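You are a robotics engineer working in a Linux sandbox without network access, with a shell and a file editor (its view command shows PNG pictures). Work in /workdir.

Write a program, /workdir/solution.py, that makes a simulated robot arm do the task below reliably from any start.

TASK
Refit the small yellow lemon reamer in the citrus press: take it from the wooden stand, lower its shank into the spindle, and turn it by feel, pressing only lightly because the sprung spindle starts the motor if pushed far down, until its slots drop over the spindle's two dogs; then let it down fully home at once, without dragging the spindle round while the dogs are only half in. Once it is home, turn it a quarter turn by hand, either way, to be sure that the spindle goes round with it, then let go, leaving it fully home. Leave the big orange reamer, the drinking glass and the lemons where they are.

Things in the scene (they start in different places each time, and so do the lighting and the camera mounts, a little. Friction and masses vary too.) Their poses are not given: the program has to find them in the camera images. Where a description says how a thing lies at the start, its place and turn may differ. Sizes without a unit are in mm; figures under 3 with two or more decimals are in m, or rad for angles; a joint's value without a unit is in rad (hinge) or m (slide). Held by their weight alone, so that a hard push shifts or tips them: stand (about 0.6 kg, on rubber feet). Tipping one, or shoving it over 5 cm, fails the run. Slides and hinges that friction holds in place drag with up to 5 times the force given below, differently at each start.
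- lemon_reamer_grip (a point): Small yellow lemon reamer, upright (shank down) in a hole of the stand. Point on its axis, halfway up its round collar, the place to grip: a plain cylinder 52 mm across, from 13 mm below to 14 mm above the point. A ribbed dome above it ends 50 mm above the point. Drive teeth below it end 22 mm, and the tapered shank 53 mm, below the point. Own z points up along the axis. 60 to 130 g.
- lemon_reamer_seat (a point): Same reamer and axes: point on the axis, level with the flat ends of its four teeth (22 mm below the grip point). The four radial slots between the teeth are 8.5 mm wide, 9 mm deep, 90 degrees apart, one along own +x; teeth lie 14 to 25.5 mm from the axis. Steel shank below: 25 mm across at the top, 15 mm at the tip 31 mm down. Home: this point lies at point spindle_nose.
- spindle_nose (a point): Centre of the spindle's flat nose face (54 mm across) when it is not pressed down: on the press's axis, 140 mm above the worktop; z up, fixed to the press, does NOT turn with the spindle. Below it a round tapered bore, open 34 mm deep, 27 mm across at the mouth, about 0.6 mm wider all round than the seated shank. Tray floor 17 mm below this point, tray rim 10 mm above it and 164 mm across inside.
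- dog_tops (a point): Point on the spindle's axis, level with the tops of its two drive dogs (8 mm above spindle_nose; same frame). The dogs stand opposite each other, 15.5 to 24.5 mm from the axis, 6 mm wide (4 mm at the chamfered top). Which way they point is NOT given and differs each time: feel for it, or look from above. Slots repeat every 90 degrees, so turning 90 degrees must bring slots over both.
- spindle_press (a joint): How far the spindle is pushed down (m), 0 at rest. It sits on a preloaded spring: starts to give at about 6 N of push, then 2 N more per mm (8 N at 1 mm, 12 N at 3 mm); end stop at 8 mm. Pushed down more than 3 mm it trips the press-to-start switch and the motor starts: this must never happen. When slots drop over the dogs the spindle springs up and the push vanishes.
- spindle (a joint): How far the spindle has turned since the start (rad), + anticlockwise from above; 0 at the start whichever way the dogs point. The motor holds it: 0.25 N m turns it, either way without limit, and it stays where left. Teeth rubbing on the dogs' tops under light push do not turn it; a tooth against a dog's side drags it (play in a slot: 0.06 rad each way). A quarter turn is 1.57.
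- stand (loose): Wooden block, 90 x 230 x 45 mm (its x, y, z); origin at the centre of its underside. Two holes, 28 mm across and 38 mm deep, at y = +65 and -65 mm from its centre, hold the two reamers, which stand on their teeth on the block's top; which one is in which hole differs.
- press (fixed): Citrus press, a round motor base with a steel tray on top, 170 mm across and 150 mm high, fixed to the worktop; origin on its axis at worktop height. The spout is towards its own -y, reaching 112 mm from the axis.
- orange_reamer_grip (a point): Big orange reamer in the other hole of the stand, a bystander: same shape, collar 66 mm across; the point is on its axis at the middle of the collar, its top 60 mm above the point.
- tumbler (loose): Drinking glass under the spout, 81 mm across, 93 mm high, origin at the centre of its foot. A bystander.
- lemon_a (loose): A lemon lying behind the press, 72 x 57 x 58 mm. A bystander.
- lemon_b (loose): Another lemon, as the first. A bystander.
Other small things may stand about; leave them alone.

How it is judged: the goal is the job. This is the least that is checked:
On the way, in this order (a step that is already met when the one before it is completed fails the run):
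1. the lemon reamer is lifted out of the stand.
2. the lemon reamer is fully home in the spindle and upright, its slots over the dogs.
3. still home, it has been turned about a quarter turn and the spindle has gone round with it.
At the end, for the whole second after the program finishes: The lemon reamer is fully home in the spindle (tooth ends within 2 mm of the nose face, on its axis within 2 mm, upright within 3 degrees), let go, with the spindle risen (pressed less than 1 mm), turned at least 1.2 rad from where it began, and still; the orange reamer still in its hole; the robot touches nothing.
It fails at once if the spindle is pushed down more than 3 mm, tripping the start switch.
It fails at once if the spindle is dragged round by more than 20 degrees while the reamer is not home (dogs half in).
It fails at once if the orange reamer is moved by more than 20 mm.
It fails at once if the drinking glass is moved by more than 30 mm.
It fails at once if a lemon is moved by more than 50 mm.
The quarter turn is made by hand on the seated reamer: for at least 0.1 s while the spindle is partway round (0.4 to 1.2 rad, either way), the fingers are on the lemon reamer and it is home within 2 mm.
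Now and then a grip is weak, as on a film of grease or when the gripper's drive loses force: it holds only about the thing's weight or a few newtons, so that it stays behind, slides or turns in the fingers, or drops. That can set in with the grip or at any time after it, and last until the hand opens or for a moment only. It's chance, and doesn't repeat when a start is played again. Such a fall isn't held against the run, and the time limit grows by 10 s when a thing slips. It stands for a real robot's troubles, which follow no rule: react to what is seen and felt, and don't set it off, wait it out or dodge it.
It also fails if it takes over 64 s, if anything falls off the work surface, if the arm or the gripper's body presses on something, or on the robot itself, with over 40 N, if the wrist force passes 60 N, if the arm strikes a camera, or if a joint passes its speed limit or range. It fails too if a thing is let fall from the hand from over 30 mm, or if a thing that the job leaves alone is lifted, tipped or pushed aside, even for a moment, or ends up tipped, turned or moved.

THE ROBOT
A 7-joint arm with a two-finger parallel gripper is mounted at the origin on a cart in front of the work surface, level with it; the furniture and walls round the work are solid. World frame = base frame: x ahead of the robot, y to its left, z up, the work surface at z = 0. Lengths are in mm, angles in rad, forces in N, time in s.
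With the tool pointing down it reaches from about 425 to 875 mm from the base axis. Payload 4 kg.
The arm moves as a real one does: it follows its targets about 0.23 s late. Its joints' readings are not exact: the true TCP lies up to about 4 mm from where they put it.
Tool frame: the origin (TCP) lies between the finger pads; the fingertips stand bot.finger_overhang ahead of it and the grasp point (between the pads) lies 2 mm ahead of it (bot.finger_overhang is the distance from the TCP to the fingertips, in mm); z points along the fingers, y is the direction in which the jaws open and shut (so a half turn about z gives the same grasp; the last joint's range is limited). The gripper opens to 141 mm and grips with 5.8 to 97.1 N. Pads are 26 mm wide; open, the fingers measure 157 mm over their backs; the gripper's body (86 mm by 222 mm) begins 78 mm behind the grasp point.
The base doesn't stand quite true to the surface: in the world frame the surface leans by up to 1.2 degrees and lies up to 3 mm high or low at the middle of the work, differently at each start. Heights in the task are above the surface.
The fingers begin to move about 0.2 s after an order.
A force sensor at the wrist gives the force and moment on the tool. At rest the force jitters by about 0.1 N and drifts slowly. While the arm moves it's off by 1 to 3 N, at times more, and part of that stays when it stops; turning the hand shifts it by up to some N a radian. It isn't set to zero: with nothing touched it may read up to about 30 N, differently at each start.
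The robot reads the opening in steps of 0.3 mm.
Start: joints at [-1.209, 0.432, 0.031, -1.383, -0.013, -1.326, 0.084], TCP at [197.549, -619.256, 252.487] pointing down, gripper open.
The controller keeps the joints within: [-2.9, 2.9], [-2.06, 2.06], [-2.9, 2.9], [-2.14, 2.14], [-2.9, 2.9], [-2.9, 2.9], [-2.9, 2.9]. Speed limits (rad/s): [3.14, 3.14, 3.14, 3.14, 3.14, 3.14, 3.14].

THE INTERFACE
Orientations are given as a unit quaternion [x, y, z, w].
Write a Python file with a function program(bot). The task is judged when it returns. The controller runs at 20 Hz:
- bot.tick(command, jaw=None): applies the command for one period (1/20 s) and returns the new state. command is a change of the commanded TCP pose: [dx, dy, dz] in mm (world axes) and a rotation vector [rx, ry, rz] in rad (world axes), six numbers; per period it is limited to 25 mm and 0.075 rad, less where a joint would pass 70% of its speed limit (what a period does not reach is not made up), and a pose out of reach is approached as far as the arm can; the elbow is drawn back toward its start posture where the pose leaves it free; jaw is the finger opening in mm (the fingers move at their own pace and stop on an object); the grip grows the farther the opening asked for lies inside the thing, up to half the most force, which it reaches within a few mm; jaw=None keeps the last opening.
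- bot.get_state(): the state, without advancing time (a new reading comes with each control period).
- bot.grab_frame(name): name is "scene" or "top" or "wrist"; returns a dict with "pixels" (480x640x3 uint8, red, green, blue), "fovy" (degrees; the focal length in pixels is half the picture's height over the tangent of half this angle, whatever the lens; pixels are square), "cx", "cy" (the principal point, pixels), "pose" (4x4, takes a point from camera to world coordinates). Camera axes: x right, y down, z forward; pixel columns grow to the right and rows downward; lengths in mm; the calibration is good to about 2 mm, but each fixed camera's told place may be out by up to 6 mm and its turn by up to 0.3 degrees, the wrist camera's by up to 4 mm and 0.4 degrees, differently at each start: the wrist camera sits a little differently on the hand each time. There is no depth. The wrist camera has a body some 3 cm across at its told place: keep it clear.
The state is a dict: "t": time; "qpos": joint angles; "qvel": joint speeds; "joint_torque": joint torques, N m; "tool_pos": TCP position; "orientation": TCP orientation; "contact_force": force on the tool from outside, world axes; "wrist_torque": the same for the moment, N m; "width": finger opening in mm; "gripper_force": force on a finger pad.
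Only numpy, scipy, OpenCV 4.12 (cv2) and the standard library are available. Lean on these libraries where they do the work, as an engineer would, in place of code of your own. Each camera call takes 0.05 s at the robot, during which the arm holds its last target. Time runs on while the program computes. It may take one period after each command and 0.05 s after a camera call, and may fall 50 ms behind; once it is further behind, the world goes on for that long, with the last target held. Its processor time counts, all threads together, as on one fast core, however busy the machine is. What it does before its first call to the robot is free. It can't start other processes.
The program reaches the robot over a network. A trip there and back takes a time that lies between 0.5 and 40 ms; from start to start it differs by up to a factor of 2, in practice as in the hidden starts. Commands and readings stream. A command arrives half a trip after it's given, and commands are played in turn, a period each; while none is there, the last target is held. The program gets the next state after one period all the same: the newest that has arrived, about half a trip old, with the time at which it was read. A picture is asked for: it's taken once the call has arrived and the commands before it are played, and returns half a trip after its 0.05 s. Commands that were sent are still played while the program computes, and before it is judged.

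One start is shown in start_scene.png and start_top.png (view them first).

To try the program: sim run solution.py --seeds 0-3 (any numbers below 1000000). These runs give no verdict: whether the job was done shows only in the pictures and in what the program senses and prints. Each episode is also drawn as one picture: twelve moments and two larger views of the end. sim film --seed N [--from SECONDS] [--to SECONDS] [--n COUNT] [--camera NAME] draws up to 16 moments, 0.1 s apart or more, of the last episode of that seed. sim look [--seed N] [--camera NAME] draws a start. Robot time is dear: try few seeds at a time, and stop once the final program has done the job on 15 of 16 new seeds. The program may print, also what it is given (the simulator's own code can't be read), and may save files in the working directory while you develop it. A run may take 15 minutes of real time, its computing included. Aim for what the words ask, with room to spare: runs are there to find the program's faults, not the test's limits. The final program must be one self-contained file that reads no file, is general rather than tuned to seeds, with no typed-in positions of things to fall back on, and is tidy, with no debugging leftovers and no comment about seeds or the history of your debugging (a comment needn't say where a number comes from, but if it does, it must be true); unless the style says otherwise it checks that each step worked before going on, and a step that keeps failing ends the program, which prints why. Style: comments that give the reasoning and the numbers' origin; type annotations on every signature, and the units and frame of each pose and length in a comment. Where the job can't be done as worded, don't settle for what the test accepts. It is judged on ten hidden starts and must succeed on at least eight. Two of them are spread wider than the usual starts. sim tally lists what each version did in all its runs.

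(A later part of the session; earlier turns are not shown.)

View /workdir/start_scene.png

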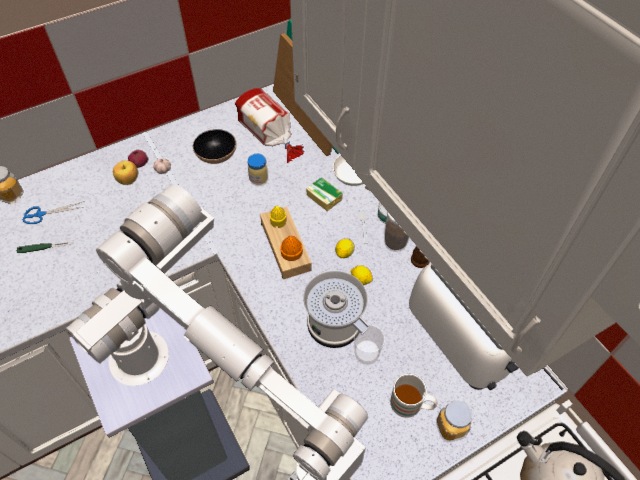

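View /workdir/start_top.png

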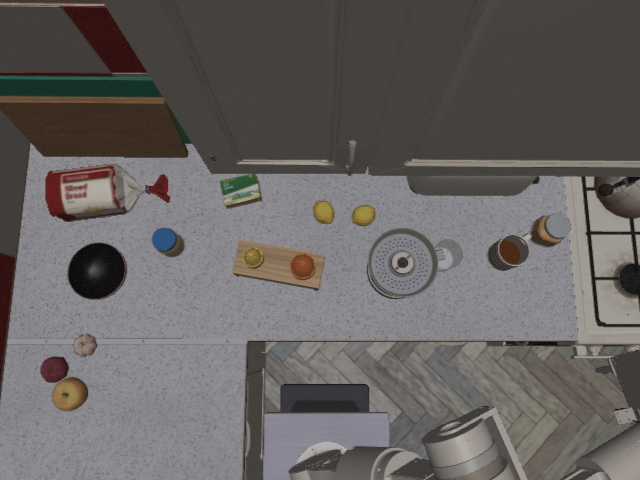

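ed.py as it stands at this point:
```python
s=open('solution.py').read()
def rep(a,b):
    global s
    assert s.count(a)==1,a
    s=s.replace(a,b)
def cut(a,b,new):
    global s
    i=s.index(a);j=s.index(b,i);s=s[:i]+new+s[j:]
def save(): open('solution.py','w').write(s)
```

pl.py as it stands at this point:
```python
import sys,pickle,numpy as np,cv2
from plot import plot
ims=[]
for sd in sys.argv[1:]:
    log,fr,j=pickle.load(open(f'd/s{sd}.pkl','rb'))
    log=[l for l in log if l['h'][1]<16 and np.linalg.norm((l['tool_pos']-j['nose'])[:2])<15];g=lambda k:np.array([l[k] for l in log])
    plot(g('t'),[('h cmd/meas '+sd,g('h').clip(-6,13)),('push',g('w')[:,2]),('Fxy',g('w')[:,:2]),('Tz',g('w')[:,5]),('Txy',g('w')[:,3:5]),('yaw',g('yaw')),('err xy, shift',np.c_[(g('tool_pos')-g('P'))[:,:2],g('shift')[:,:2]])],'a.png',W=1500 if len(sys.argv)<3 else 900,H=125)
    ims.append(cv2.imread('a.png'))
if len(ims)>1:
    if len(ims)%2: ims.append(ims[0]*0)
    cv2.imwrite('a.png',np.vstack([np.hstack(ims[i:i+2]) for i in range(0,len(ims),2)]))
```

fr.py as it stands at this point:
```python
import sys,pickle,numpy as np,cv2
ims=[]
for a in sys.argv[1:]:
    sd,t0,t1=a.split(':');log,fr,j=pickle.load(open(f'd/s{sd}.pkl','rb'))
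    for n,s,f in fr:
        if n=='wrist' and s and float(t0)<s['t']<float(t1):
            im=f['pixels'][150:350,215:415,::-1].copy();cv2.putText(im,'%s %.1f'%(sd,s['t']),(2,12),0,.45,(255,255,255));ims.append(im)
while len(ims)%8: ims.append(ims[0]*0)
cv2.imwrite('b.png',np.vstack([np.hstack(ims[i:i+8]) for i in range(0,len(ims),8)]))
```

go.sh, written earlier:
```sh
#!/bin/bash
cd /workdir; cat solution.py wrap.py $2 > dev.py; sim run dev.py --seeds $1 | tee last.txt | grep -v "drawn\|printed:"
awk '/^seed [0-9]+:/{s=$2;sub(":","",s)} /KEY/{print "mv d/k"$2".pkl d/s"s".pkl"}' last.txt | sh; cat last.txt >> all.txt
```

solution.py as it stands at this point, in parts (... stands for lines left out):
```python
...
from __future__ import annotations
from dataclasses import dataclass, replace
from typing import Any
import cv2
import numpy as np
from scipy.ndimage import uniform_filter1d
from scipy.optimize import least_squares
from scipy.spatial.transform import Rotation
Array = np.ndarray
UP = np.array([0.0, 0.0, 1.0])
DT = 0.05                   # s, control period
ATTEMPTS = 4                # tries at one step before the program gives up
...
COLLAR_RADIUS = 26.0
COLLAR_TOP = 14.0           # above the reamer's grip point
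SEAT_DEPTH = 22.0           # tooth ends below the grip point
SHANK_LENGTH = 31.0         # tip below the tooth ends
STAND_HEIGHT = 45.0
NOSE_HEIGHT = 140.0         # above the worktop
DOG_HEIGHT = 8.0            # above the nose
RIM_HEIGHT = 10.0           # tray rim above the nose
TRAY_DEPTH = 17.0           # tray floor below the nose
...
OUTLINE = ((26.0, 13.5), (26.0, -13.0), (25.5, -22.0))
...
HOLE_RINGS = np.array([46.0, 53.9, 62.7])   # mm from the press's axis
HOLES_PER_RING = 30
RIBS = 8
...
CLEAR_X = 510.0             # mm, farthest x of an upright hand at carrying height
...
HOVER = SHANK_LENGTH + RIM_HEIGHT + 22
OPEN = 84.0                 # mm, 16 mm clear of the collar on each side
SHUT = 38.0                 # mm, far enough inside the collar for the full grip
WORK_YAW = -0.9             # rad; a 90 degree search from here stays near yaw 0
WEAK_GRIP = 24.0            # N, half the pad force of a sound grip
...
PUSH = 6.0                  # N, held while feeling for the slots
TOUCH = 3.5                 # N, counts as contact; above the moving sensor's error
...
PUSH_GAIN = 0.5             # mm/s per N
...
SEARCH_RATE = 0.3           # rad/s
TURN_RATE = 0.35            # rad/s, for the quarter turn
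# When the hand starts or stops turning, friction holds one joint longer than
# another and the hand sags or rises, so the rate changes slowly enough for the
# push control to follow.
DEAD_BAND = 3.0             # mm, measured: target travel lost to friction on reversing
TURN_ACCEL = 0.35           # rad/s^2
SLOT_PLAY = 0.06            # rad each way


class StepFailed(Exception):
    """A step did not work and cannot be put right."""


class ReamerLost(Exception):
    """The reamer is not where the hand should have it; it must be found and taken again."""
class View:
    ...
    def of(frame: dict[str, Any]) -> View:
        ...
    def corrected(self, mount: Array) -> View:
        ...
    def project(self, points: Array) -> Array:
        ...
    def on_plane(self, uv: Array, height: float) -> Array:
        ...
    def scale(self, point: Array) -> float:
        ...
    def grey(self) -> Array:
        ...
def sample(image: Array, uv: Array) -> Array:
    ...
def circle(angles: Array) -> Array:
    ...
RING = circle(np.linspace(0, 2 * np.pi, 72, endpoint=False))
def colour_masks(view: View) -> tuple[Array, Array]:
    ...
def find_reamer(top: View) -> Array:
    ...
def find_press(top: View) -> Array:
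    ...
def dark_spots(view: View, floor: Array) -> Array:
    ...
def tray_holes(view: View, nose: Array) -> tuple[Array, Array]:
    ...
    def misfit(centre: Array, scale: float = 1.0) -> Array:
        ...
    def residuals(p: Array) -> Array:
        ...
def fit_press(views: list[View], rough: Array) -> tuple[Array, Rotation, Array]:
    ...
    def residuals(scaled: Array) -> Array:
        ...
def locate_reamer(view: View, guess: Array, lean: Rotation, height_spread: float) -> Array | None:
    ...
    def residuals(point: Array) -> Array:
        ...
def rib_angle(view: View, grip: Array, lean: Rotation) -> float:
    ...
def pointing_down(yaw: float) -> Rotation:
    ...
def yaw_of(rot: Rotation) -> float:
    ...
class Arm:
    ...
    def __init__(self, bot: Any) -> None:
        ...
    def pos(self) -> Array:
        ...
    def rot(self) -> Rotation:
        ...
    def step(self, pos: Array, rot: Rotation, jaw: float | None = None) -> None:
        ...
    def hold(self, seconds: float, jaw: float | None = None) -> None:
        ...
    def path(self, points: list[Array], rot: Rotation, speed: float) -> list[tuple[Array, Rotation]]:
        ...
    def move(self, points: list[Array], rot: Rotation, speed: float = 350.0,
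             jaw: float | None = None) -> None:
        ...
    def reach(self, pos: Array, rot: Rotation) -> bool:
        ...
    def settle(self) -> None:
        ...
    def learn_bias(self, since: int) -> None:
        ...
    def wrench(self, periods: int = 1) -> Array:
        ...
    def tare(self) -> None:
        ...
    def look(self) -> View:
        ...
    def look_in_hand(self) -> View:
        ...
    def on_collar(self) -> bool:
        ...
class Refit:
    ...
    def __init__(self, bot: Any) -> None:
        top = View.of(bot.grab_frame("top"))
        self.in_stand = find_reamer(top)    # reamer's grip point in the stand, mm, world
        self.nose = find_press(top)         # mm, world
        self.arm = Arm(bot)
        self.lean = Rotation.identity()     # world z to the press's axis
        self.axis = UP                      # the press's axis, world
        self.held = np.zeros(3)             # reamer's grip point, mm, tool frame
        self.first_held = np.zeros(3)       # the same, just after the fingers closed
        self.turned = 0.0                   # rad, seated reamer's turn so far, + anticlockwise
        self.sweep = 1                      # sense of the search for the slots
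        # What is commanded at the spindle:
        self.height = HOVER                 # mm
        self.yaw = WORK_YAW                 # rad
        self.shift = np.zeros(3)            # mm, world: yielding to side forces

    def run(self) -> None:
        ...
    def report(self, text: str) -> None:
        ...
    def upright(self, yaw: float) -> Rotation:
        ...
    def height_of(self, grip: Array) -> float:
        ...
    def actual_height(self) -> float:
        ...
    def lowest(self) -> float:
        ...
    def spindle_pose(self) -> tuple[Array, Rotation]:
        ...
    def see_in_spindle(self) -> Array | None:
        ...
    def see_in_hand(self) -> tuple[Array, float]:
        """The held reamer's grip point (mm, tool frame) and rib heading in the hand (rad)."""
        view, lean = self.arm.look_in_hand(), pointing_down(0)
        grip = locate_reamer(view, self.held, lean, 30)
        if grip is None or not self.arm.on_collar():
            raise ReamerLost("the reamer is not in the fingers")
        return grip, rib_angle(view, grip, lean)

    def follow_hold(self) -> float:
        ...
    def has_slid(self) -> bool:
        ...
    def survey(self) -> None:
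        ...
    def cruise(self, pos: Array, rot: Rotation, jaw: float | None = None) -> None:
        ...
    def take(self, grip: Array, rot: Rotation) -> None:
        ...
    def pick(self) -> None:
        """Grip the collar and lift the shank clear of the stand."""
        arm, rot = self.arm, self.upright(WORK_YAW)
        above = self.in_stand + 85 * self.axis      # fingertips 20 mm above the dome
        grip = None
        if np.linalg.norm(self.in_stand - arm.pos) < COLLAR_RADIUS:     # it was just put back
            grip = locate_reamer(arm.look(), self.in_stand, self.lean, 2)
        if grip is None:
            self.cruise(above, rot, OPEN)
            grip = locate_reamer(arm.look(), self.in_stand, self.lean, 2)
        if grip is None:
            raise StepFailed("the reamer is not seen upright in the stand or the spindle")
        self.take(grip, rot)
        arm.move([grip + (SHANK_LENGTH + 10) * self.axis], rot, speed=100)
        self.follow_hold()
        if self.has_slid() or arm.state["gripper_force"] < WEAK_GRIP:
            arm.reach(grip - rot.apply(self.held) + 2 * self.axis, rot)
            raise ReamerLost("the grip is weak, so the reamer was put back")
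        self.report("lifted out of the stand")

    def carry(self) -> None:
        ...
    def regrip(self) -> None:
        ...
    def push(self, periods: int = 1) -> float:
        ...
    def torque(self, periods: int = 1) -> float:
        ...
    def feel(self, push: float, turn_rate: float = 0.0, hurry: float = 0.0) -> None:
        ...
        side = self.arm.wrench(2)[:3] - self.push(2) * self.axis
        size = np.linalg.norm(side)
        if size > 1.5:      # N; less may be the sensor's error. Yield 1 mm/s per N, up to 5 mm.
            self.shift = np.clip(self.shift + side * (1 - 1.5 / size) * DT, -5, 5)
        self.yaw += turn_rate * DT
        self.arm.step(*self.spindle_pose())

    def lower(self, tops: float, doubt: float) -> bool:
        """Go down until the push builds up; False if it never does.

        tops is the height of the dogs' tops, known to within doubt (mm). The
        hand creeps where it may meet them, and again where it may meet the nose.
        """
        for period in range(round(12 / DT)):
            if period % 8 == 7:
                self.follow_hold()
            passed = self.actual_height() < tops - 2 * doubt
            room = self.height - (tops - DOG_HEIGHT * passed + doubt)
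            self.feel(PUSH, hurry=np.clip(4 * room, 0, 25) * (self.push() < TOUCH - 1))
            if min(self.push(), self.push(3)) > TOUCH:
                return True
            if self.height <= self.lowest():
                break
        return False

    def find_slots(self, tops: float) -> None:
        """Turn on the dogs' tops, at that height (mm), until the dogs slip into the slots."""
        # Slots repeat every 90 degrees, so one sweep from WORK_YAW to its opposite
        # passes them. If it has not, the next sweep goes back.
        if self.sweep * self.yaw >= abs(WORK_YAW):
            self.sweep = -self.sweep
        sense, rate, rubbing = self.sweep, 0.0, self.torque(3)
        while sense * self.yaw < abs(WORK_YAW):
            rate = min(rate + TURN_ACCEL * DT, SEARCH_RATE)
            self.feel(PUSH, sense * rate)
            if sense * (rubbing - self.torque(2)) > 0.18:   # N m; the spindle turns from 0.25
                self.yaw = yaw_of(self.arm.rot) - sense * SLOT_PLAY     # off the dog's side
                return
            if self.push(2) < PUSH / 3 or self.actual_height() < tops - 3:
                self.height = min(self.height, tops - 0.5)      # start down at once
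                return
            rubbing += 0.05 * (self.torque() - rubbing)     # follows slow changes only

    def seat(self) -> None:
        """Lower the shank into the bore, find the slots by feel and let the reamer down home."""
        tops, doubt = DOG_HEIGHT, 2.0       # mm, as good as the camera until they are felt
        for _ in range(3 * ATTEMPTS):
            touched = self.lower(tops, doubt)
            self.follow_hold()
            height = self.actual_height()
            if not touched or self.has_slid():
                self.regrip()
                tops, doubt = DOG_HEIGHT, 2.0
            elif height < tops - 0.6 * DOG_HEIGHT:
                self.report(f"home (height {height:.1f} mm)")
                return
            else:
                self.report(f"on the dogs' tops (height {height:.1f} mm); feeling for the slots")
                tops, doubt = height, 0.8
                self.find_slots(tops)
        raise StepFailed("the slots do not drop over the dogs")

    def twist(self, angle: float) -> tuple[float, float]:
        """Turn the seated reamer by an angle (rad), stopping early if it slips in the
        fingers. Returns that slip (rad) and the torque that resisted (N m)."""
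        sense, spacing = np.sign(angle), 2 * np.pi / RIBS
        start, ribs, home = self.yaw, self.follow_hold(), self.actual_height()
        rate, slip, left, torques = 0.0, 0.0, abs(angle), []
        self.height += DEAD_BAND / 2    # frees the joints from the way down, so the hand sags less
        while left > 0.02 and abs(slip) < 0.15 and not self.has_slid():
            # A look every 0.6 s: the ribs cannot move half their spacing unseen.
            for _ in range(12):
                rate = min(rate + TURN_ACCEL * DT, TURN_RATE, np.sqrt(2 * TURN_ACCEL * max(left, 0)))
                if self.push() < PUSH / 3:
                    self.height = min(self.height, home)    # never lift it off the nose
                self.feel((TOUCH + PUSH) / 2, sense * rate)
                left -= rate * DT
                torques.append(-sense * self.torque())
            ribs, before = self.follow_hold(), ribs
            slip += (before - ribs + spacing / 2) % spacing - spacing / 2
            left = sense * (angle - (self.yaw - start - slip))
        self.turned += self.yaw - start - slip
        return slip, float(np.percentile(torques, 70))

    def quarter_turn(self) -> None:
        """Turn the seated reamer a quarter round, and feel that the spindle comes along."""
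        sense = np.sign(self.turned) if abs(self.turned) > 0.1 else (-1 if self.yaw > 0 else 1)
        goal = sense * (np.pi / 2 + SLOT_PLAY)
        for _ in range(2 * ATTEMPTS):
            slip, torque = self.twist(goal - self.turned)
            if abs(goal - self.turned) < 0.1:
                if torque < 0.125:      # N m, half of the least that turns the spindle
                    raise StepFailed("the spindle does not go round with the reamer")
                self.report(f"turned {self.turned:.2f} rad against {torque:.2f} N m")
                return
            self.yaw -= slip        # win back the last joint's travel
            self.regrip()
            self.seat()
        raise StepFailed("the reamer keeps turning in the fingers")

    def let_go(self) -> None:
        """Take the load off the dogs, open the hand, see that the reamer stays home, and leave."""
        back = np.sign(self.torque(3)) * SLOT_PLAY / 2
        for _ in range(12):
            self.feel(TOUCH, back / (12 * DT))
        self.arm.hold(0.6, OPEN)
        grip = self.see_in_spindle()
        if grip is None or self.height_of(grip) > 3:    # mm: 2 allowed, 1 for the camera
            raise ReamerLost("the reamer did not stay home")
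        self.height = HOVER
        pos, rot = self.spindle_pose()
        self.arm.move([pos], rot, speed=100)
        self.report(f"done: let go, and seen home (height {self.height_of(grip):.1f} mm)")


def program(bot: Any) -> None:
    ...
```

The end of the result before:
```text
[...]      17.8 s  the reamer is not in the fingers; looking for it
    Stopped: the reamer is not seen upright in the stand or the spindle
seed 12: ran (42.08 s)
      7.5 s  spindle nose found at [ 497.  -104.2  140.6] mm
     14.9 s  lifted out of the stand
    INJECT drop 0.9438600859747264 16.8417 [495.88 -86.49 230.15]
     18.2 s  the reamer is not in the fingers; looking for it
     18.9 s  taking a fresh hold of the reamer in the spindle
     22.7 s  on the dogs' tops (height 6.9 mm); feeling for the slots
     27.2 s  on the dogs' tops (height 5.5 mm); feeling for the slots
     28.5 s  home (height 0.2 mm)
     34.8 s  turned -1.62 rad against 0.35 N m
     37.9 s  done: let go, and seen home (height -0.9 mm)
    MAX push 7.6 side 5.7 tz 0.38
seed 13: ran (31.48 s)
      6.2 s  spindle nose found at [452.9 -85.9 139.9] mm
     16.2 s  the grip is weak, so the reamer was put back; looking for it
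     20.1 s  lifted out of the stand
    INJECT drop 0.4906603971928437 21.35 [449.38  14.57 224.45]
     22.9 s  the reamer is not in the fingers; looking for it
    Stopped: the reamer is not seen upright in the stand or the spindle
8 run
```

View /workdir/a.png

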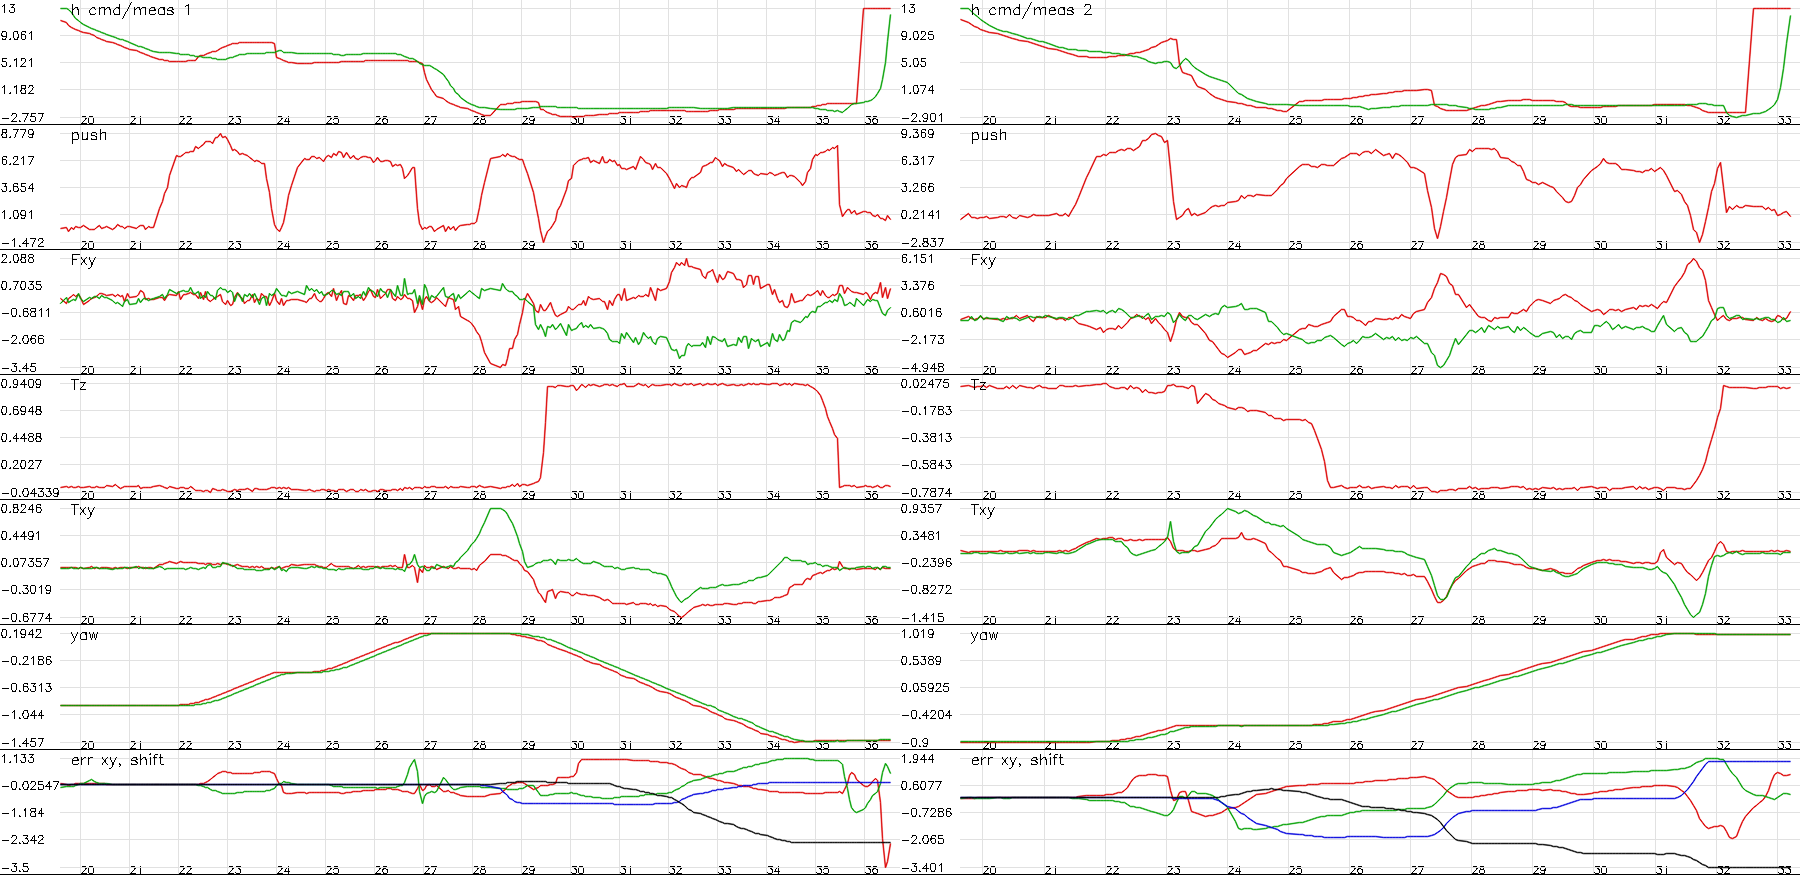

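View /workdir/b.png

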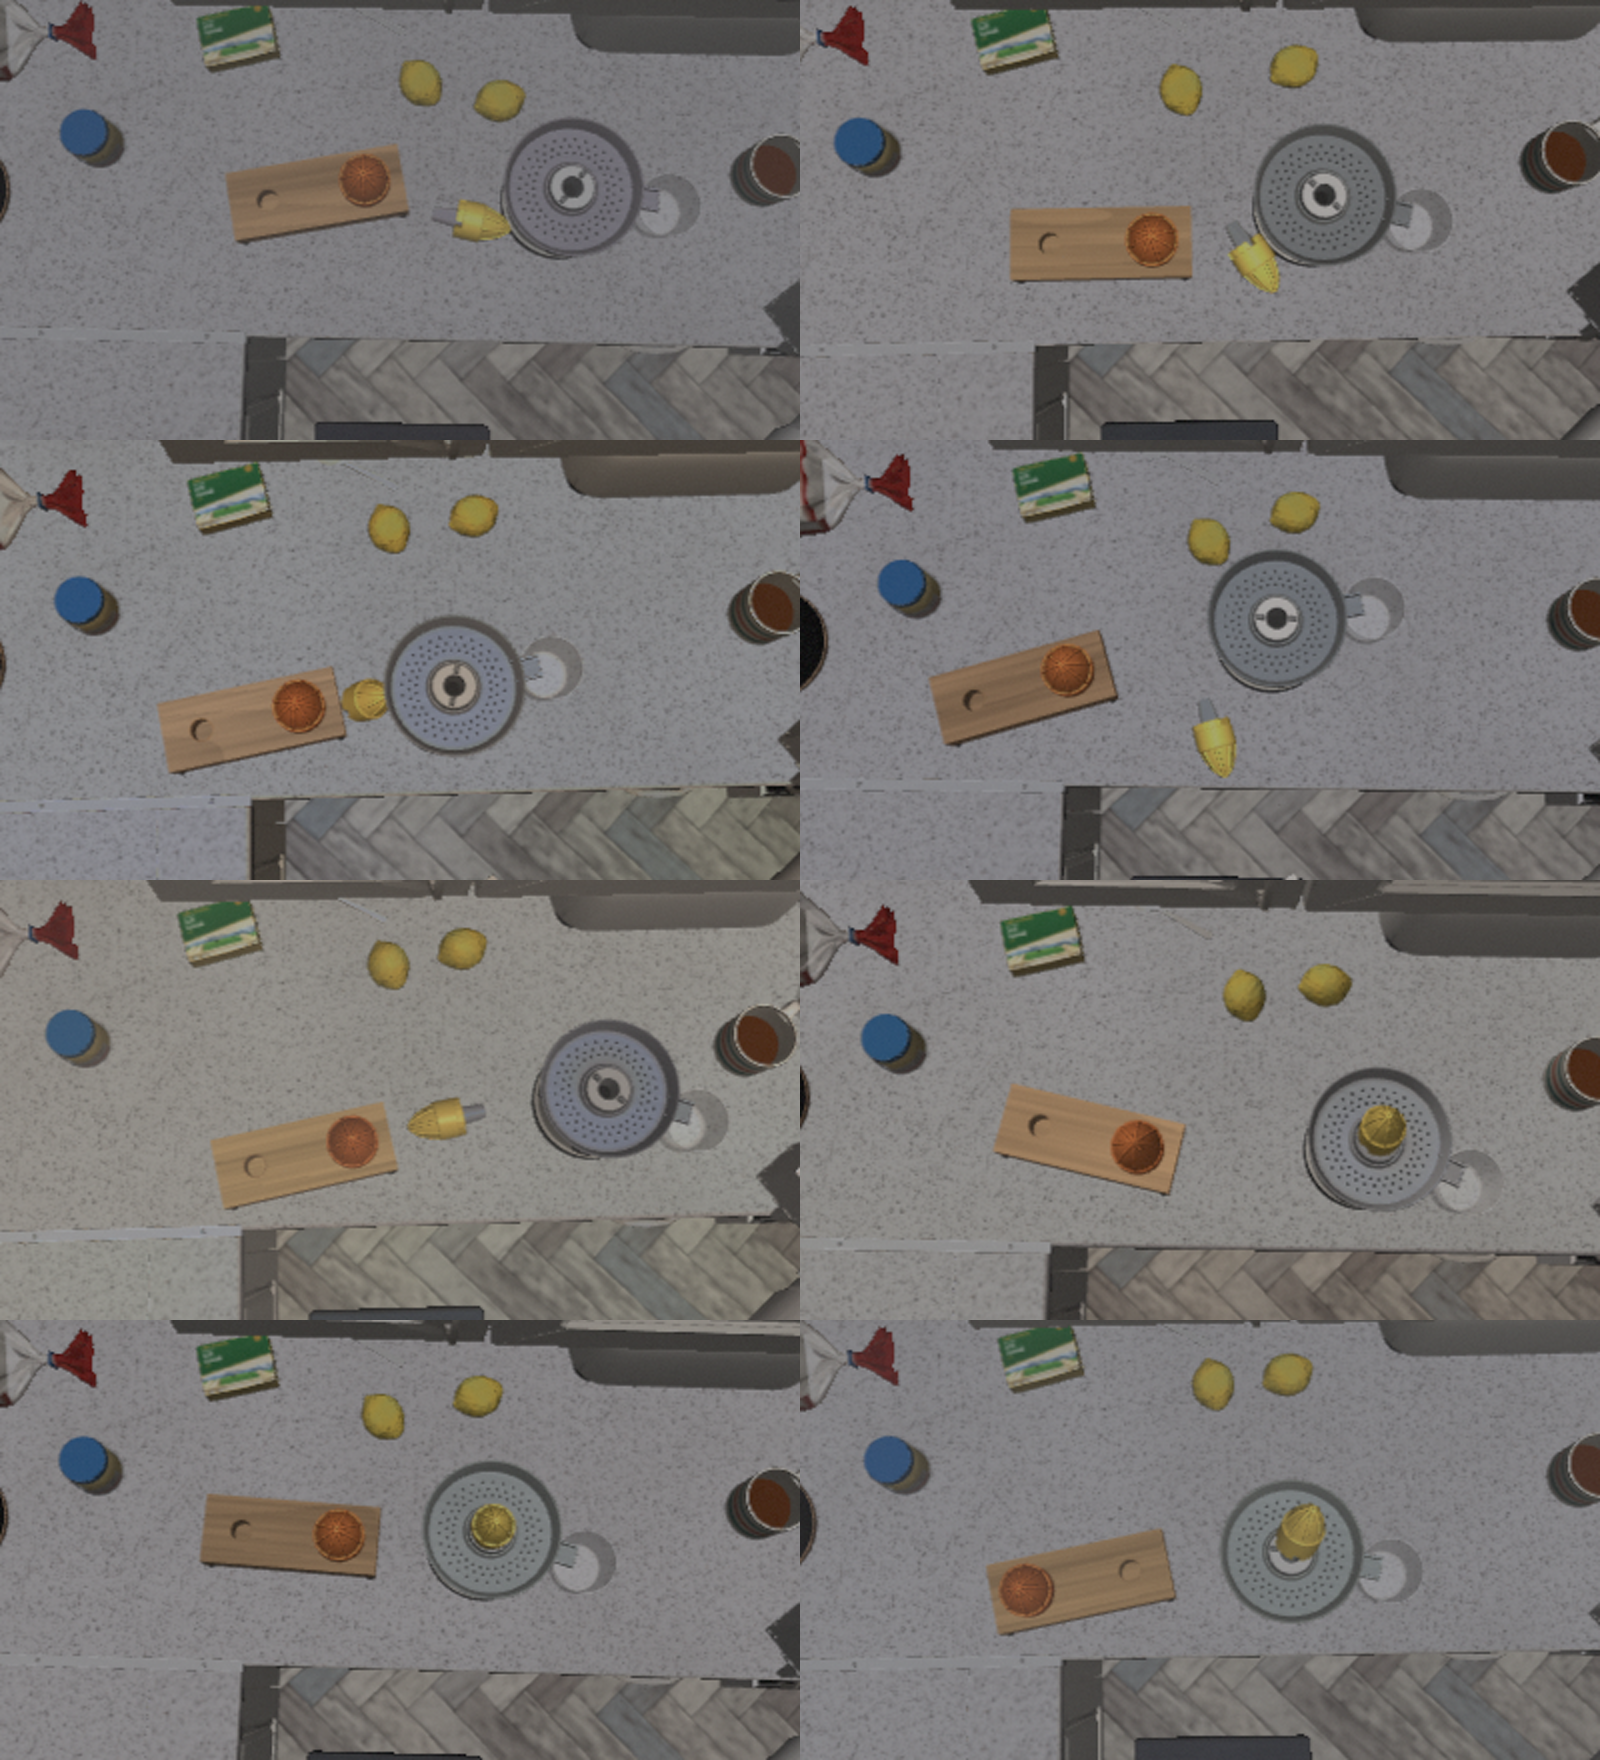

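```bash
cd /workdir; python3 - <<'E'
from ed import *
cut('''    def lower(self''','''    def find_slots''','''    def lower(self, tops: float, doubt: float) -> bool:
        """Go down until the push builds up; False if it never does.

        tops is the height of the dogs' tops, known to within doubt (mm). The
        hand creeps where it may meet them, and again where it may meet the nose.
        """
        for period in range(round(12 / DT)):
            if period % 8 == 7:
                self.follow_hold()
            passed = self.actual_height() < tops - 2 * doubt
            room = self.height - (0 if passed else tops) - doubt
            hurry = np.clip(4 * room, 0, 35) if self.push() < TOUCH - 1 else 0.0
            # Turn away from a dog's side; under 0.1 N m may be the sensor's error.
            rubbing = self.torque(2) - np.clip(self.torque(2), -0.1, 0.1)
            self.feel(PUSH, np.clip(0.4 * rubbing, -0.06, 0.06), hurry)
            # Deep in the bore, friction alone can reach TOUCH.
            if min(self.push(), self.push(3)) > (PUSH - 1 if passed else TOUCH):
                return True
            if self.height <= self.lowest():
                break
        return False

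''')
cut('''    def seat(self''','''    def twist''','''    def seat(self) -> None:
        """Lower the shank into the bore, find the slots by feel and let the reamer down home."""
        tops, doubt = DOG_HEIGHT, 2.0       # mm, as good as the camera until they are felt
        home = 0.7                          # mm; under the push, heights read about 1 mm low
        for _ in range(3 * ATTEMPTS):
            touched = self.lower(tops, doubt)
            self.follow_hold()
            height = self.actual_height()
            if height > 1.5 * DOG_HEIGHT:
                self.report(f"the shank has caught (height {height:.1f} mm); turning it free")
                self.find_slots(height)
            elif not touched or self.has_slid():
                self.regrip()
            elif height < home:
                self.report(f"home (height {height:.1f} mm)")
                return
            elif height < DOG_HEIGHT / 2:
                # Held askew with the dogs half in. Let go, it falls home, and
                # whatever height is left then is the camera's error.
                self.regrip()
                home = SEEN_HOME
            else:
                self.report(f"on the dogs' tops (height {height:.1f} mm); feeling for the slots")
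                tops, doubt = height, 0.8
                self.find_slots(tops)
        raise StepFailed("the slots do not drop over the dogs")

''')
rep('''self.height_of(grip) > 3:    # mm: 2 allowed, 1 for the camera''','''self.height_of(grip) > SEEN_HOME:''')
rep('''SLOT_PLAY = 0.06            # rad each way
''','''SLOT_PLAY = 0.06            # rad each way
SEEN_HOME = 3.0             # mm of teeth above the nose: 2 allowed, and 1 for the camera
''')
rep('''        while sense * self.yaw < abs(WORK_YAW):
''','''        self.height += DEAD_BAND / 4    # less than in twist, as the push must not be lost
        while sense * self.yaw < abs(WORK_YAW):
''')
cut('''        goal = sense * (np.pi / 2 + SLOT''','''    def let_go''','''        goal = sense * (np.pi / 2 + SLOT_PLAY)
        for _ in range(2 * ATTEMPTS):
            slip = self.twist(goal - self.turned)
            if abs(goal - self.turned) < 0.1:
                break
            self.yaw -= slip        # win back the last joint's travel
            self.regrip()
            self.seat()
        else:
            raise StepFailed("the reamer keeps turning in the fingers")
        torque = np.percentile(self.resistance, 75)     # leaves out slot play and slips
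        if torque < 0.125:          # N m, half of the least that turns the spindle
            raise StepFailed("the spindle does not go round with the reamer")
        self.report(f"turned {self.turned:.2f} rad against {torque:.2f} N m")

''')
rep('''-> tuple[float, float]:
        """Turn the seated reamer by an angle (rad), stopping early if it slips in the
        fingers. Returns that slip (rad) and the torque that resisted (N m)."""''','''-> float:
        """Turn the seated reamer by an angle (rad), stopping early if it slips in the
        fingers. Returns that slip (rad)."""''')
rep("rate, slip, left, torques = 0.0, 0.0, abs(angle), []","rate, slip, left = 0.0, 0.0, abs(angle)")
rep("torques.append(","self.resistance.append(")
rep("return slip, float(np.percentile(torques, 70))","return slip")
rep('''        self.sweep = 1 ''','''        self.resistance: list[float] = []   # N m, felt against that turn in each period
        self.sweep = 1 ''')
rep('''        view, lean = self.arm.look_in_hand(), pointing_down(0)
        grip = locate_reamer(view, self.held, lean, 30)
        if grip is None or not self.arm.on_collar():
            raise ReamerLost("the reamer is not in the fingers")
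''','''        if not self.arm.on_collar():
            raise ReamerLost("the reamer is not in the fingers")
        view, lean = self.arm.look_in_hand(), pointing_down(0)
        grip = locate_reamer(view, self.held, lean, 30)
        if grip is None:    # the fingers feel it, so a poor picture is no reason to let go
            self.report("the held reamer's outline is unclear")
            grip = self.held
''')
rep("< COLLAR_RADIUS:     # it was just put back","< 2 * SHANK_LENGTH:  # after a failed lift")
rep('''        self.take(grip, rot)
''','''        self.in_stand[:2] = grip[:2]
        self.take(grip, rot)
''')
save()
E
cat > hue.py <<'E'
import solution as S,pickle,numpy as np,cv2,sys,glob
np.set_printoptions(precision=2,suppress=True,linewidth=200)
def hsv(px):
    rgb = cv2.GaussianBlur(px.astype(np.float32), (3, 3), 0)
    pale = rgb[::6, ::6].reshape(-1, 3)
    pale = pale[pale.min(axis=1) > np.maximum(0.65 * pale.max(axis=1), 20)]
    light = np.median(pale / pale.mean(axis=1, keepdims=True), axis=0)
    return cv2.cvtColor(cv2.transform(rgb, np.diag(1 / light)), cv2.COLOR_RGB2HSV),light
for fn in sorted(glob.glob('d/s*.pkl')) if len(sys.argv)<2 else [f'd/s{k}.pkl' for k in sys.argv[1:]]:
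    log,fr,j=pickle.load(open(fn,'rb'));H=[f for n,s,f in fr if n=='wrist' and s and s['gripper_force']>10];o=[]
    for f in (H[0],H[-1]):
        h,l=hsv(f['pixels']);o+=[np.percentile(h[270:325,295:340,0],[1,50,99]),l]
    h,l=hsv(H[0]['pixels']);w=h[150:230,300:380];w=w[w[...,1]>.3]
    print(fn,*o,'wood',np.percentile(w[:,0],[50,99]) if len(w) else None)
E
python3 hue.py; sed -i 's/51\.3/51.85/' inj_slack.py; ./go.sh 20,23 inj_slack.py; python3 pl.py 20 23; python3 hue.py 20 23; python3 fr.py 20:5:19 23:5:19
```

View /workdir/a.png

View /workdir/b.png

```text
d/s0.pkl [44.82 45.91 47.02] [1.01 1.   0.99] [45.7  46.27 47.1 ] [1.01 1.   0.98] wood [32.8  33.68]
d/s1.pkl [43.08 43.68 44.27] [1.03 1.02 0.94] [44.23 44.85 45.63] [1.04 1.01 0.94] wood [36.11 37.  ]
d/s10.pkl [46.02 46.63 47.34] [1.05 1.02 0.93] [45.94 46.57 47.19] [1.05 1.02 0.93] wood [35.61 36.92]
d/s11.pkl [45.79 46.49 47.31] [1.03 1.   0.97] [45.73 46.46 47.34] [1.03 1.   0.97] wood [32.15 32.96]
d/s12.pkl [46.9  47.48 48.13] [1.   0.99 1.  ] [46.56 47.12 47.74] [1. 1. 1.] wood [32.82 33.85]
d/s13.pkl [46.03 46.73 47.34] [1.   1.   1.01] [45.77 46.47 47.02] [1.   1.   1.01] wood [33.71 34.67]
d/s2.pkl [44.84 45.89 47.12] [1.01 1.   0.99] [45.63 46.22 47.13] [1.01 1.   0.98] wood [32.8  33.83]
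d/s6.pkl [46.77 47.44 48.  ] [1.   0.99 1.01] [46.75 47.41 48.08] [1.   0.99 1.01] wood [32.28 33.26]
d/s7.pkl [46.17 46.75 49.01] [1.   0.99 1.01] [46.2  46.75 49.01] [1.   0.99 1.01] wood [33.14 33.91]
d/s8.pkl [43.44 44.05 44.76] [1.02 1.01 0.97] [43.59 44.22 44.9 ] [1.02 1.01 0.97] wood [30.91 32.35]
d/s9.pkl [45.33 46.19 48.36] [1.   0.99 1.01] [45.39 46.16 48.27] [1.   0.99 1.01] wood [30.88 31.86]
seed 20: ran (44.34 s)
  peaks (forces smoothed over 0.04 s; joint_speed as a share of its limit): {'wrist_N': 9.24, 'joint_speed': 0.53}
      7.5 s  spindle nose found at [503.1 -96.  140. ] mm
     14.9 s  lifted out of the stand
    INJECT slack 20.0667
     22.5 s  on the dogs' tops (height 6.3 mm); feeling for the slots
     26.0 s  taking a fresh hold of the reamer in the spindle
     28.9 s  home (height -1.7 mm)
    INJECT slack 31.6833
     32.5 s  taking a fresh hold of the reamer in the spindle
     35.6 s  home (height -2.3 mm)
     39.9 s  turned 1.63 rad against 0.75 N m
     43.0 s  done: let go, and seen home (height -0.9 mm)
    KEY 211196 lean [-0.61 -0.49  0.  ] mount [-1.65  1.92  0.49] belief err [-0.04 -0.03 -0.09] stand [500.61 292.82  62.87]
    HELD first [-0.29  0.17  2.75  0.16 48.55] min [-1.37 -0.11 -0.31  0.05  2.54] max [ 2.47  0.17  4.52  0.26 48.55]
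    MAX push 7.3 side 6.9 tz 0.77
seed 23: ran (45.86 s)
  peaks (forces smoothed over 0.04 s; joint_speed as a share of its limit): {'wrist_N': 7.85, 'joint_speed': 0.49}
      7.2 s  spindle nose found at [492.6 -77.9 142. ] mm
     15.0 s  lifted out of the stand
    INJECT slack 19.3167
     22.1 s  on the dogs' tops (height 5.5 mm); feeling for the slots
     25.2 s  home (height -1.9 mm)
     27.3 s  taking a fresh hold of the reamer in the spindle
     30.6 s  home (height -1.9 mm)
    INJECT slack 33.025
     34.1 s  taking a fresh hold of the reamer in the spindle
     37.3 s  home (height -1.5 mm)
     41.4 s  turned 1.63 rad against 0.45 N m
     44.5 s  done: let go, and seen home (height -0.2 mm)
    KEY 60267 lean [-0.56 -0.22  0.  ] mount [-1.3   0.6   1.58] belief err [ 0.03  0.13 -0.17] stand [440.73 143.95  66.66]
    HELD first [-0.24 -0.02  1.76  0.37 48.55] min [-1.27 -0.09 -0.83  0.02  2.56] max [ 3.45  0.05  3.11  0.38 48.55]
    MAX push 6.6 side 5.6 tz 0.47
2 run
d/s20.pkl [47.17 48.01 48.67] [1.04 1.   0.96] [46.49 47.78 49.07] [1.03 1.   0.96] wood [34.21 35.33]
d/s23.pkl [47.18 48.12 49.22] [1.08 1.01 0.91] [47.3  47.9  51.41] [1.08 1.01 0.91] wood [37.73 38.75]
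```

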